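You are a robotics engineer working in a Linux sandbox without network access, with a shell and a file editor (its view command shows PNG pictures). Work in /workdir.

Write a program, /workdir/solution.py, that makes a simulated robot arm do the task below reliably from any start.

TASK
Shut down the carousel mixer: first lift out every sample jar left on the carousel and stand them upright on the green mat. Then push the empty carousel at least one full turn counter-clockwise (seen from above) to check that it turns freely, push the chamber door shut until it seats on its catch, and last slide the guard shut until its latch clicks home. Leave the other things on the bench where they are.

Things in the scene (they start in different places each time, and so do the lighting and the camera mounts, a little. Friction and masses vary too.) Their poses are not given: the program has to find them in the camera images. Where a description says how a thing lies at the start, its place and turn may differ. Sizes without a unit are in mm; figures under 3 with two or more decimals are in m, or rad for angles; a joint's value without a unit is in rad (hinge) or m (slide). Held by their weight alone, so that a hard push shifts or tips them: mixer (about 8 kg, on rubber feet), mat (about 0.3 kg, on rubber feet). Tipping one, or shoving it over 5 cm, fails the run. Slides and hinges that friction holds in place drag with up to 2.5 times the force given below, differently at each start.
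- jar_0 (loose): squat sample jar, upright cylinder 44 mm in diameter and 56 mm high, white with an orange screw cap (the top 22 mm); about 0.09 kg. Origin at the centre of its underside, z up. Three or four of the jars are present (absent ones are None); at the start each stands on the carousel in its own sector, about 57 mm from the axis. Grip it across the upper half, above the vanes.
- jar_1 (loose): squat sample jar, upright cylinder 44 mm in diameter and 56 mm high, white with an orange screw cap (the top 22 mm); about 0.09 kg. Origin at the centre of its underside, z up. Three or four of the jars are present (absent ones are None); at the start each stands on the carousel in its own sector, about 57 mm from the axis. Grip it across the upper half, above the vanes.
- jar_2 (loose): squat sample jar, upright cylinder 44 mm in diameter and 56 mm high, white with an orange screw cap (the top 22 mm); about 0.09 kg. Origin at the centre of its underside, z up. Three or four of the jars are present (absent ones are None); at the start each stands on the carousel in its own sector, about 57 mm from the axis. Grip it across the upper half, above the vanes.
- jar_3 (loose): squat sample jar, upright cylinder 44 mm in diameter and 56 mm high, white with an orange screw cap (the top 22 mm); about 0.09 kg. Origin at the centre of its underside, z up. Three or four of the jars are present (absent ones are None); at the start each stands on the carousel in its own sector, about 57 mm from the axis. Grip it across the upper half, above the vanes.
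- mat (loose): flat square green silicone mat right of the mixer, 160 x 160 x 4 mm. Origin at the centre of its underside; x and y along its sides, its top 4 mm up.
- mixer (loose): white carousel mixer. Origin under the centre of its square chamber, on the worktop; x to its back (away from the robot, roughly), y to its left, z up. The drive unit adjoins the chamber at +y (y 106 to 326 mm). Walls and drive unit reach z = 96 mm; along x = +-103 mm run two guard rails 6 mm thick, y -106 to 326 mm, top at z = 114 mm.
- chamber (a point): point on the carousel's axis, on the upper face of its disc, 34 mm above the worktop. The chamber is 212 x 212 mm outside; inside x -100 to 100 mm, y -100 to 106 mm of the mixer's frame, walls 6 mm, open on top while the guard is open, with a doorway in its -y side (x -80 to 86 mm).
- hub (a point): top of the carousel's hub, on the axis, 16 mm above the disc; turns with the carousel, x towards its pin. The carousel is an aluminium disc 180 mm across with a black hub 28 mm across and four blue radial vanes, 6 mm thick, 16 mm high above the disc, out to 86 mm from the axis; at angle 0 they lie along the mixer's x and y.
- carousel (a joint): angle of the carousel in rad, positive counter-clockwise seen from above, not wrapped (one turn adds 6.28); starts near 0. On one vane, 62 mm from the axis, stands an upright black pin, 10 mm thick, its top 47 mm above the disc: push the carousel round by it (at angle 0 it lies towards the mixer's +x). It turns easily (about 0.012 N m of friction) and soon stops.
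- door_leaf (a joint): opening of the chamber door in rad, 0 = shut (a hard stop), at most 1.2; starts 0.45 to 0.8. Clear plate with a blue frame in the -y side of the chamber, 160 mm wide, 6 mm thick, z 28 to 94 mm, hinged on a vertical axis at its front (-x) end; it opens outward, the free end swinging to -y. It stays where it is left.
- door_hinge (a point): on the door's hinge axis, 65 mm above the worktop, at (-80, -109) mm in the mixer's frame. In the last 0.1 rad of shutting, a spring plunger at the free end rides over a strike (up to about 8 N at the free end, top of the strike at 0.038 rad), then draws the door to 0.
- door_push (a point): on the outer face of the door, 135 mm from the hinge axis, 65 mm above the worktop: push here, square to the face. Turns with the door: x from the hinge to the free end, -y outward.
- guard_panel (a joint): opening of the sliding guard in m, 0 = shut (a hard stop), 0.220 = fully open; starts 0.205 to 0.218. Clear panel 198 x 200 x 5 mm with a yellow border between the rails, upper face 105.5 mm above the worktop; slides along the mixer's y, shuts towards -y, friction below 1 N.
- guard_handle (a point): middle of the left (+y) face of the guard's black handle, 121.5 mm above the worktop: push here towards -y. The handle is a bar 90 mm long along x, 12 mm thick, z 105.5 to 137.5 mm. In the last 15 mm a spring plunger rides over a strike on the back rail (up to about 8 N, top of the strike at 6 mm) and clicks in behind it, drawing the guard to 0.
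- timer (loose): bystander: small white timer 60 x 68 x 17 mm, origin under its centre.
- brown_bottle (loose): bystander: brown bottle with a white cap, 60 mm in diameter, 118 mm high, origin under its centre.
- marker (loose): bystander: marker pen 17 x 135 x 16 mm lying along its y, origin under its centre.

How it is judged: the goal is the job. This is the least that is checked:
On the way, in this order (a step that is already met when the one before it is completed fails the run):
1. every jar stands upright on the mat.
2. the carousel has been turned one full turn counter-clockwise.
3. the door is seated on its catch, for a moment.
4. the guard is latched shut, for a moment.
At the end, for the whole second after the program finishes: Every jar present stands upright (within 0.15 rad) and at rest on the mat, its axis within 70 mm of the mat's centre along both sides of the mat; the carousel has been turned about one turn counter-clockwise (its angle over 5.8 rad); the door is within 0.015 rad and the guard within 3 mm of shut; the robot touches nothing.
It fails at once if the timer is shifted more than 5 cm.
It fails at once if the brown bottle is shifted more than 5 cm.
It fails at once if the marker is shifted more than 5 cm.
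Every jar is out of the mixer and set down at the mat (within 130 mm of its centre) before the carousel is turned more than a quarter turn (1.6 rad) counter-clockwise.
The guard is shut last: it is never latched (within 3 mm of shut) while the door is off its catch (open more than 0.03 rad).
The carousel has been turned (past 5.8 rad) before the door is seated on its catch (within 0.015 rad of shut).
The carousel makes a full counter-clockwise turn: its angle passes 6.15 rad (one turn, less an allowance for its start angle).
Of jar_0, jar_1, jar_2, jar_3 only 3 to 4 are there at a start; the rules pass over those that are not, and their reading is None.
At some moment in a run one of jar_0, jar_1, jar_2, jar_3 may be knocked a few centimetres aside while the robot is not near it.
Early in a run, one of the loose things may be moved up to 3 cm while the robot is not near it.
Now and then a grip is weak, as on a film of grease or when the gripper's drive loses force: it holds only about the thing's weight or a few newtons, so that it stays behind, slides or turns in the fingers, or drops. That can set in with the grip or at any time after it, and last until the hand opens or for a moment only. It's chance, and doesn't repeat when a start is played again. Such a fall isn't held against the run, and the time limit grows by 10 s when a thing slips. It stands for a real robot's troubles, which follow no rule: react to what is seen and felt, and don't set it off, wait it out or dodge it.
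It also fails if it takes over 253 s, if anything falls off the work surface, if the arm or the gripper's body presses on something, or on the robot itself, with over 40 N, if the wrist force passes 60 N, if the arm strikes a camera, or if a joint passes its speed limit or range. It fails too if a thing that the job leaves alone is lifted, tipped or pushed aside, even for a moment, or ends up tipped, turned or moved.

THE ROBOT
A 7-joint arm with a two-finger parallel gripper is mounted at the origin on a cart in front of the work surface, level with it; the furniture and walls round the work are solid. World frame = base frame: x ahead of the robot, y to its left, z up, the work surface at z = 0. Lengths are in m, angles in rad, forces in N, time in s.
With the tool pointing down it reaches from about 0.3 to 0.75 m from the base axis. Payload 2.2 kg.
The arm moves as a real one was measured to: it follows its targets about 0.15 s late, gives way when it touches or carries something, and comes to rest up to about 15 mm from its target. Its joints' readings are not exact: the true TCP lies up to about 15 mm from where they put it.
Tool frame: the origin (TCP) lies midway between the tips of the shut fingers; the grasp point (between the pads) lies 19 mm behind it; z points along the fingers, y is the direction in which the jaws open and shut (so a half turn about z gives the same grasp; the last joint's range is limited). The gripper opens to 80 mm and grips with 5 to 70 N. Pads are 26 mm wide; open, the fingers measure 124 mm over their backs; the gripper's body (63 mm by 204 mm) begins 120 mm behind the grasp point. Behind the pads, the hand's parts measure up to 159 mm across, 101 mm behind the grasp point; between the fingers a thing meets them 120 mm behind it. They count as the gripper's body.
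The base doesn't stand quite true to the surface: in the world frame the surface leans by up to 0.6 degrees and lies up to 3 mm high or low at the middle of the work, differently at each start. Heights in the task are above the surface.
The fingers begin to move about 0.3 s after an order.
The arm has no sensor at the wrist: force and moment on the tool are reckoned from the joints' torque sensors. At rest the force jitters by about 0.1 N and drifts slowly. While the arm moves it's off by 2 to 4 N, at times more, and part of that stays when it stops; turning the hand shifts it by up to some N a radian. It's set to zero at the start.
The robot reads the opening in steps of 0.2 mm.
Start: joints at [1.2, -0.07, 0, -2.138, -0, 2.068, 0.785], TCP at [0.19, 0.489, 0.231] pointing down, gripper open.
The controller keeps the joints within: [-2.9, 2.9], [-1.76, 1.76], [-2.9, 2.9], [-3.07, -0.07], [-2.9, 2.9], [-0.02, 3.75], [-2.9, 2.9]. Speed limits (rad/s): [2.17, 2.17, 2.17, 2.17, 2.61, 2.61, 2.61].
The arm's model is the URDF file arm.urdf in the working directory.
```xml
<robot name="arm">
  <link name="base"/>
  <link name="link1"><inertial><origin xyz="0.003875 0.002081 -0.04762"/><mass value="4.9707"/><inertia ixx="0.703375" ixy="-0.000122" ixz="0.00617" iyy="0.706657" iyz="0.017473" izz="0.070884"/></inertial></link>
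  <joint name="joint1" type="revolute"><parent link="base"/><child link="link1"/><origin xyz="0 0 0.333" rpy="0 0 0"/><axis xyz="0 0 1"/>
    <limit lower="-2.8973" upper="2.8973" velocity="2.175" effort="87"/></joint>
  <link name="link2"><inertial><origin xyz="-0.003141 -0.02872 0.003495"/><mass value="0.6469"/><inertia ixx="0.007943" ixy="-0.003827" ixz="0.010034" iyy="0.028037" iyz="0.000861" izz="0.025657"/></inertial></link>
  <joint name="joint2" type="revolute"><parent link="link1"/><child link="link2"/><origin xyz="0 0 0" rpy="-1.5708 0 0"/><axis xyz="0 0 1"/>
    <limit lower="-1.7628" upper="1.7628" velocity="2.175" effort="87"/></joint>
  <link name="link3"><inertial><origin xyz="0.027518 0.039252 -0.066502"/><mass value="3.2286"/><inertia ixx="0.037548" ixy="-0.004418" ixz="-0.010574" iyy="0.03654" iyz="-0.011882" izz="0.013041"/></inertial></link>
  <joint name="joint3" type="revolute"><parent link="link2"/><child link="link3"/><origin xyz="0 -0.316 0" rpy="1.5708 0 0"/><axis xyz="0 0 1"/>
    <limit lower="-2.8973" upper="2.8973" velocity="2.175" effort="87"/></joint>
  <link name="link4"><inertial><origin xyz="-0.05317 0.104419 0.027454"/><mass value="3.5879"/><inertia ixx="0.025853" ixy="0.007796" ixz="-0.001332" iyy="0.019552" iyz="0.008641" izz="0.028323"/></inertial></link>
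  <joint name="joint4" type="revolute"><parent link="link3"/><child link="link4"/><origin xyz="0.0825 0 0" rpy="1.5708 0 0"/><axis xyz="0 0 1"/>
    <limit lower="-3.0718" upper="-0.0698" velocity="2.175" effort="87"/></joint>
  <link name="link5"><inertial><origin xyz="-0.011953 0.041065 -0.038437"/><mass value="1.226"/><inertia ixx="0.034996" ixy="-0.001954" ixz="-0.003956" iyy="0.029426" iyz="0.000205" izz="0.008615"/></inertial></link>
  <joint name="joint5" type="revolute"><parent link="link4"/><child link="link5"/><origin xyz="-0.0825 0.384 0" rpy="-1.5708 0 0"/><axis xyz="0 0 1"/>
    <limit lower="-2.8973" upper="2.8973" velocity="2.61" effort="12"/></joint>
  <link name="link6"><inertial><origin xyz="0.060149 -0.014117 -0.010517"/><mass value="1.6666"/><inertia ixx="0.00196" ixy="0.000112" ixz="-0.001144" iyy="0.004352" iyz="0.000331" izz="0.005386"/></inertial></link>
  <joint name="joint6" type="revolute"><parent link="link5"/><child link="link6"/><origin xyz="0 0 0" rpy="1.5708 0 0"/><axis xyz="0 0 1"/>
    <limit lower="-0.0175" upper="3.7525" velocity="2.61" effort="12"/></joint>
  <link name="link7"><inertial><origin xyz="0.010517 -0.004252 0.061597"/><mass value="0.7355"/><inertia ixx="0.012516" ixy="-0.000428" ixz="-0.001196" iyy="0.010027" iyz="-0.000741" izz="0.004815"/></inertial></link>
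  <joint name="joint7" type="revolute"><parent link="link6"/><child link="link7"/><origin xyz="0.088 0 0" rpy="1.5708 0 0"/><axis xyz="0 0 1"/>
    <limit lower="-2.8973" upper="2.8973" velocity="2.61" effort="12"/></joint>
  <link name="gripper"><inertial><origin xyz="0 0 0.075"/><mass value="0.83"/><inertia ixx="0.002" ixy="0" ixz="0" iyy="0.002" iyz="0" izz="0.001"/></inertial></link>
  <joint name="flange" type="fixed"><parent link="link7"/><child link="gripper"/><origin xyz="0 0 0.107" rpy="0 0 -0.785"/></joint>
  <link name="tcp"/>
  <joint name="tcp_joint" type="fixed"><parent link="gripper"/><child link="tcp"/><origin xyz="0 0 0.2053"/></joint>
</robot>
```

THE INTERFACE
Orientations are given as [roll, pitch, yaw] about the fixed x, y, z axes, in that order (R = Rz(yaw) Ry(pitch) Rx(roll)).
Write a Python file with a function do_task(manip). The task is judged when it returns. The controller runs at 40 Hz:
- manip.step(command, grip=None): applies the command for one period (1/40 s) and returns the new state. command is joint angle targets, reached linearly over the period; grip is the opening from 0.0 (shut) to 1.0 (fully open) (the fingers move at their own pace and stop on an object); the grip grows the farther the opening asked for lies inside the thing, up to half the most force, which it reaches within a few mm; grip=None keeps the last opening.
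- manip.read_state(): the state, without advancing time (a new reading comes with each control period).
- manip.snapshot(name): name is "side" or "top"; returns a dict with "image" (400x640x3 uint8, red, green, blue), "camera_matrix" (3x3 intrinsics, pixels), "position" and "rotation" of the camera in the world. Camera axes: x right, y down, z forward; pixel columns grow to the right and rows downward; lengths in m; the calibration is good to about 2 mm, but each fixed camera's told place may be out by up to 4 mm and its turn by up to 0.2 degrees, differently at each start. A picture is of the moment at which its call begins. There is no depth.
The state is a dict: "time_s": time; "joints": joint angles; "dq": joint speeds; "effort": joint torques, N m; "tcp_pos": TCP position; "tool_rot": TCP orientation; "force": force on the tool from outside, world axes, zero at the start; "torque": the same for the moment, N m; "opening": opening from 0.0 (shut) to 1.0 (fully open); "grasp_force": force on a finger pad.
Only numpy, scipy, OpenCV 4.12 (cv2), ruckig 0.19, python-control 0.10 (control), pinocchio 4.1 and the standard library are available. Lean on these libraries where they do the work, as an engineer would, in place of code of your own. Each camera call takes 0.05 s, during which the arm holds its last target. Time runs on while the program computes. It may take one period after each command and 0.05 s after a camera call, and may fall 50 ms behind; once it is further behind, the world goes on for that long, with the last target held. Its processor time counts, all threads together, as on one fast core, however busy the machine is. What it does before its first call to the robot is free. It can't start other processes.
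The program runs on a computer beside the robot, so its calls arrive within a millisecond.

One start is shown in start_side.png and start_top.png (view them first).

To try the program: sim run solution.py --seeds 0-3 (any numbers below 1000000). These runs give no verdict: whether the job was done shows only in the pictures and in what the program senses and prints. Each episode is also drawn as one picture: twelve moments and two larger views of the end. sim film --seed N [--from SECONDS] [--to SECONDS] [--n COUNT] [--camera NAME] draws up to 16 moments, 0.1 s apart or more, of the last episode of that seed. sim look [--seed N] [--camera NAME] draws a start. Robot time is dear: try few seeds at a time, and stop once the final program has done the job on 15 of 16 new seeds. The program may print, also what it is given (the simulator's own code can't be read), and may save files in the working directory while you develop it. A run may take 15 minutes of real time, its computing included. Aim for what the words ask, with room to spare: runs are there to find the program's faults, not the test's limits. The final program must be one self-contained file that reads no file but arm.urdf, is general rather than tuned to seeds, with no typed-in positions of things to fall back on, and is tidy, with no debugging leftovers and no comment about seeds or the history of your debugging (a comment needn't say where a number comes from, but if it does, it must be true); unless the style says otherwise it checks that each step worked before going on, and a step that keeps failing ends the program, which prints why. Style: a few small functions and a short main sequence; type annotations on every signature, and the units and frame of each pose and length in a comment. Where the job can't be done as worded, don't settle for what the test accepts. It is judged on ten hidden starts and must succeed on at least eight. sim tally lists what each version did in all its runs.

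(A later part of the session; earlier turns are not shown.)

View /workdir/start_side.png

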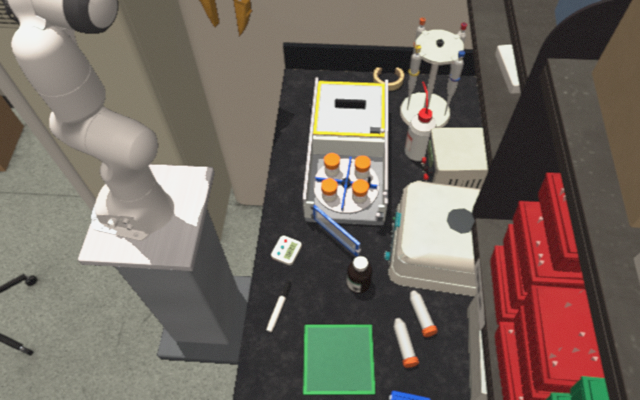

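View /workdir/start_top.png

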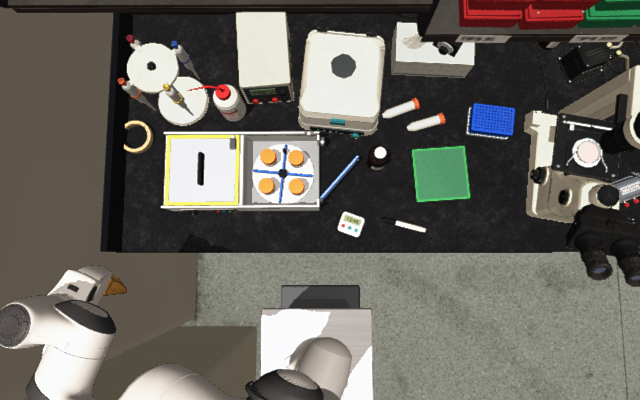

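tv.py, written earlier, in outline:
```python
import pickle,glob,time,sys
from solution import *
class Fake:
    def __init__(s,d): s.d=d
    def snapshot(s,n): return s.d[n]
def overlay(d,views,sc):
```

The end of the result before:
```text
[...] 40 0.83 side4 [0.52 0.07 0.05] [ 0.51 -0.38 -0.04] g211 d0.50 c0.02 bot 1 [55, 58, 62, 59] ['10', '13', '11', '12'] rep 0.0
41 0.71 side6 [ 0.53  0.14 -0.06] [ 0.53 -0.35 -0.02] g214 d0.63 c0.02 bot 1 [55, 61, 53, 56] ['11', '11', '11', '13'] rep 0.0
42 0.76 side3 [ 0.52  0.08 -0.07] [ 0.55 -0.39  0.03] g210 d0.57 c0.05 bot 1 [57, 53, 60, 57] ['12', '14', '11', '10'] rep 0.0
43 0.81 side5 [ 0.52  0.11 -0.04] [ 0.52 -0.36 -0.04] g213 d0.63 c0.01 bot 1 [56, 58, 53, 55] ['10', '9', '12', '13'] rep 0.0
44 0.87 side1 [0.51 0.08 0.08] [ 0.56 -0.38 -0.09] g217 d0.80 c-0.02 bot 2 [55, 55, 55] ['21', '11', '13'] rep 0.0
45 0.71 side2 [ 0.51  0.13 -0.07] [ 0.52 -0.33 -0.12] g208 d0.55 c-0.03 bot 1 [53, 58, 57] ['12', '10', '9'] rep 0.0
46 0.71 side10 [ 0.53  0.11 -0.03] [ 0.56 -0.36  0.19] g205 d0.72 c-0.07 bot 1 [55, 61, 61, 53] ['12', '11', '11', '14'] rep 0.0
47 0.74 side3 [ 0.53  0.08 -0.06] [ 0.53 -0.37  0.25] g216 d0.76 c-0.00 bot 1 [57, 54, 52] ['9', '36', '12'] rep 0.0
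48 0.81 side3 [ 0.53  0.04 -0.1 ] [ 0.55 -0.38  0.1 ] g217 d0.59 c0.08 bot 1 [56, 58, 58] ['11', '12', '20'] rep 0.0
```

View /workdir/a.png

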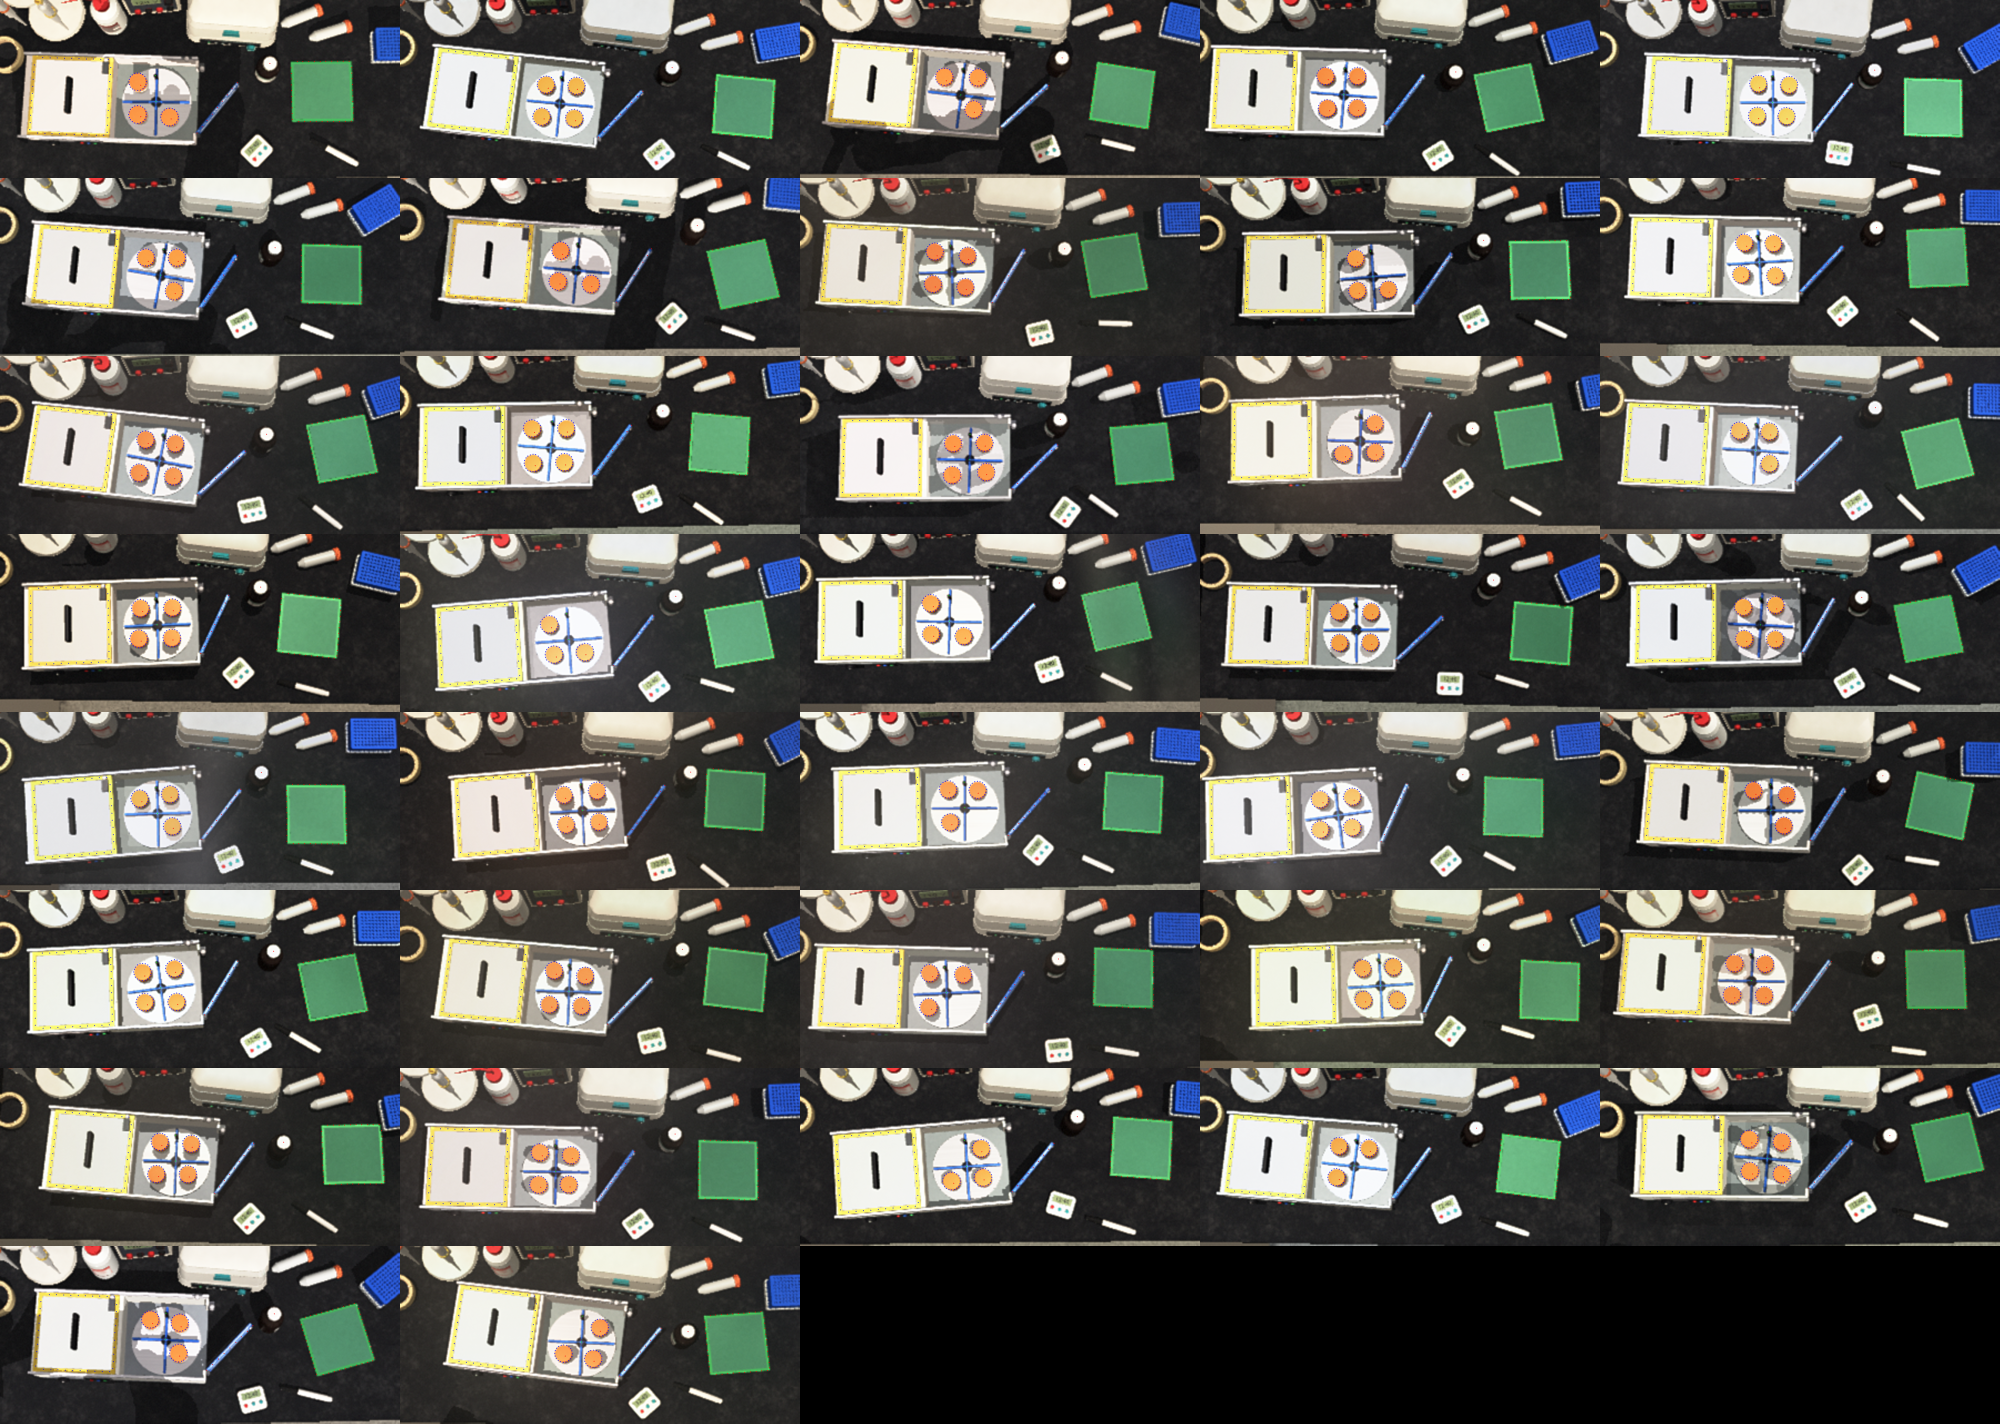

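```bash
cd /workdir; python - <<'E'
from tv import *
for f in('9079716759','564575907'):
    L=pickle.load(open(f'data/r_{f}.pkl','rb'));e=Eyes(Fake(L['surveys'][0][1]))
    for t,d,ch in L['surveys'][-5:]:
        e.manip.d=d;sc=e.survey();print(round(t),sc.mat.round(3),'g%.1f d%.3f c%.2f'%(sc.guard*1e3,sc.door,sc.carousel),[bool(is_placed(sc,j)) for j in sc.jars])
E
sim run solution.py --seeds 300-303 | grep -v 'standing jar in'; sim run solution.py --seeds 304-307 | grep -v 'standing jar in'
```

```text
95 [ 0.548 -0.303  0.148] g213.6 d0.778 c-2.72 [True, True, True, True]
107 [ 0.548 -0.303  0.148] g213.7 d0.778 c-0.01 [True, True, True, True]
117 [ 0.548 -0.303  0.148] g213.7 d0.782 c0.45 [True, True, True, True]
129 [ 0.548 -0.303  0.149] g213.7 d0.006 c0.44 [True, True, True, True]
142 [ 0.548 -0.303  0.149] g0.1 d0.008 c1.57 [True, True, True, True]
71 [ 0.528 -0.403  0.029] g207.1 d0.710 c0.02 [True, True, True]
87 [ 0.528 -0.403  0.031] g207.4 d0.708 c-2.72 [True, True, True]
102 [ 0.529 -0.403  0.029] g207.4 d0.708 c0.38 [True, True, True]
115 [ 0.528 -0.403  0.031] g207.3 d0.000 c0.38 [True, True, True]
129 [ 0.528 -0.403  0.028] g-0.6 d0.004 c0.00 [True, True, True]
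seed 300: ran (152.94 s, 2.42 s of it while the program computed)
  peaks (forces smoothed over 0.04 s; joint_speed as a share of its limit): {'wrist_N': 33.02, 'joint_speed': 0.54}
  printed:
    the carousel is at 6.72 rad
    done: 4 jars within 45 mm of the mat's centre, door at 0.016 rad, guard at -1.3 mm
seed 301: ran (154.72 s, 2.02 s of it while the program computed)
  peaks (forces smoothed over 0.04 s; joint_speed as a share of its limit): {'wrist_N': 32.93, 'joint_speed': 0.55}
  printed:
    the carousel is at 6.68 rad
    done: 4 jars within 44 mm of the mat's centre, door at 0.000 rad, guard at -0.0 mm
seed 302: ran (136.04 s, 1.89 s of it while the program computed)
  peaks (forces smoothed over 0.04 s; joint_speed as a share of its limit): {'wrist_N': 32.33, 'joint_speed': 0.53}
  printed:
    the carousel is at 6.68 rad
    done: 3 jars within 46 mm of the mat's centre, door at 0.010 rad, guard at -0.0 mm
seed 303: ran (173.21 s, 2.23 s of it while the program computed)
  peaks (forces smoothed over 0.04 s; joint_speed as a share of its limit): {'wrist_N': 35.76, 'joint_speed': 0.54}
  printed:
    fetching the standing jar outside the chamber
    the carousel is at 6.68 rad
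    done: 4 jars within 46 mm of the mat's centre, door at 0.004 rad, guard at -0.2 mm
seed 300 drawn, picture: /workdir/pics/film_88_300.png
seed 301 drawn, picture: /workdir/pics/film_88_301.png
seed 302 drawn, picture: /workdir/pics/film_88_302.png
seed 303 drawn, picture: /workdir/pics/film_88_303.png
4 run
seed 304: ran (160.27 s, 2.07 s of it while the program computed)
  peaks (forces smoothed over 0.04 s; joint_speed as a share of its limit): {'wrist_N': 30.75, 'joint_speed': 0.53}
  printed:
    the grip is weak; gripping again
    the grip is weak; gripping again
    the carousel is at 6.65 rad
    done: 4 jars within 44 mm of the mat's centre, door at 0.010 rad, guard at -0.8 mm
seed 305: ran (33.87 s, 1.79 s of it while the program computed)
  peaks (forces smoothed over 0.04 s; joint_speed as a share of its limit): {'wrist_N': 7.16, 'joint_speed': 0.5}
  printed:
    stopped: there is no room for the fingers round the jar at [0.59  0.201 0.062]
seed 306: ran (155.9 s, 1.82 s of it while the program computed)
  peaks (forces smoothed over 0.04 s; joint_speed as a share of its limit): {'wrist_N': 32.14, 'joint_speed': 0.54}
  printed:
    the carousel is at 6.74 rad
    done: 4 jars within 44 mm of the mat's centre, door at 0.008 rad, guard at -1.1 mm
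seed 307: ran (160.5 s, 2.02 s of it while the program computed)
  peaks (forces smoothed over 0.04 s; joint_speed as a share of its limit): {'wrist_N': 31.9, 'joint_speed': 0.54}
  printed:
    the grip is weak; gripping again
    the carousel is at 6.68 rad
    done: 4 jars within 44 mm of the mat's centre, door at 0.006 rad, guard at -1.1 mm
seed 304 drawn, picture: /workdir/pics/film_92_304.png
seed 305 drawn, picture: /workdir/pics/film_92_305.png
seed 306 drawn, picture: /workdir/pics/film_92_306.png
seed 307 drawn, picture: /workdir/pics/film_92_307.png
4 run
```

View /workdir/pics/film_92_305.png

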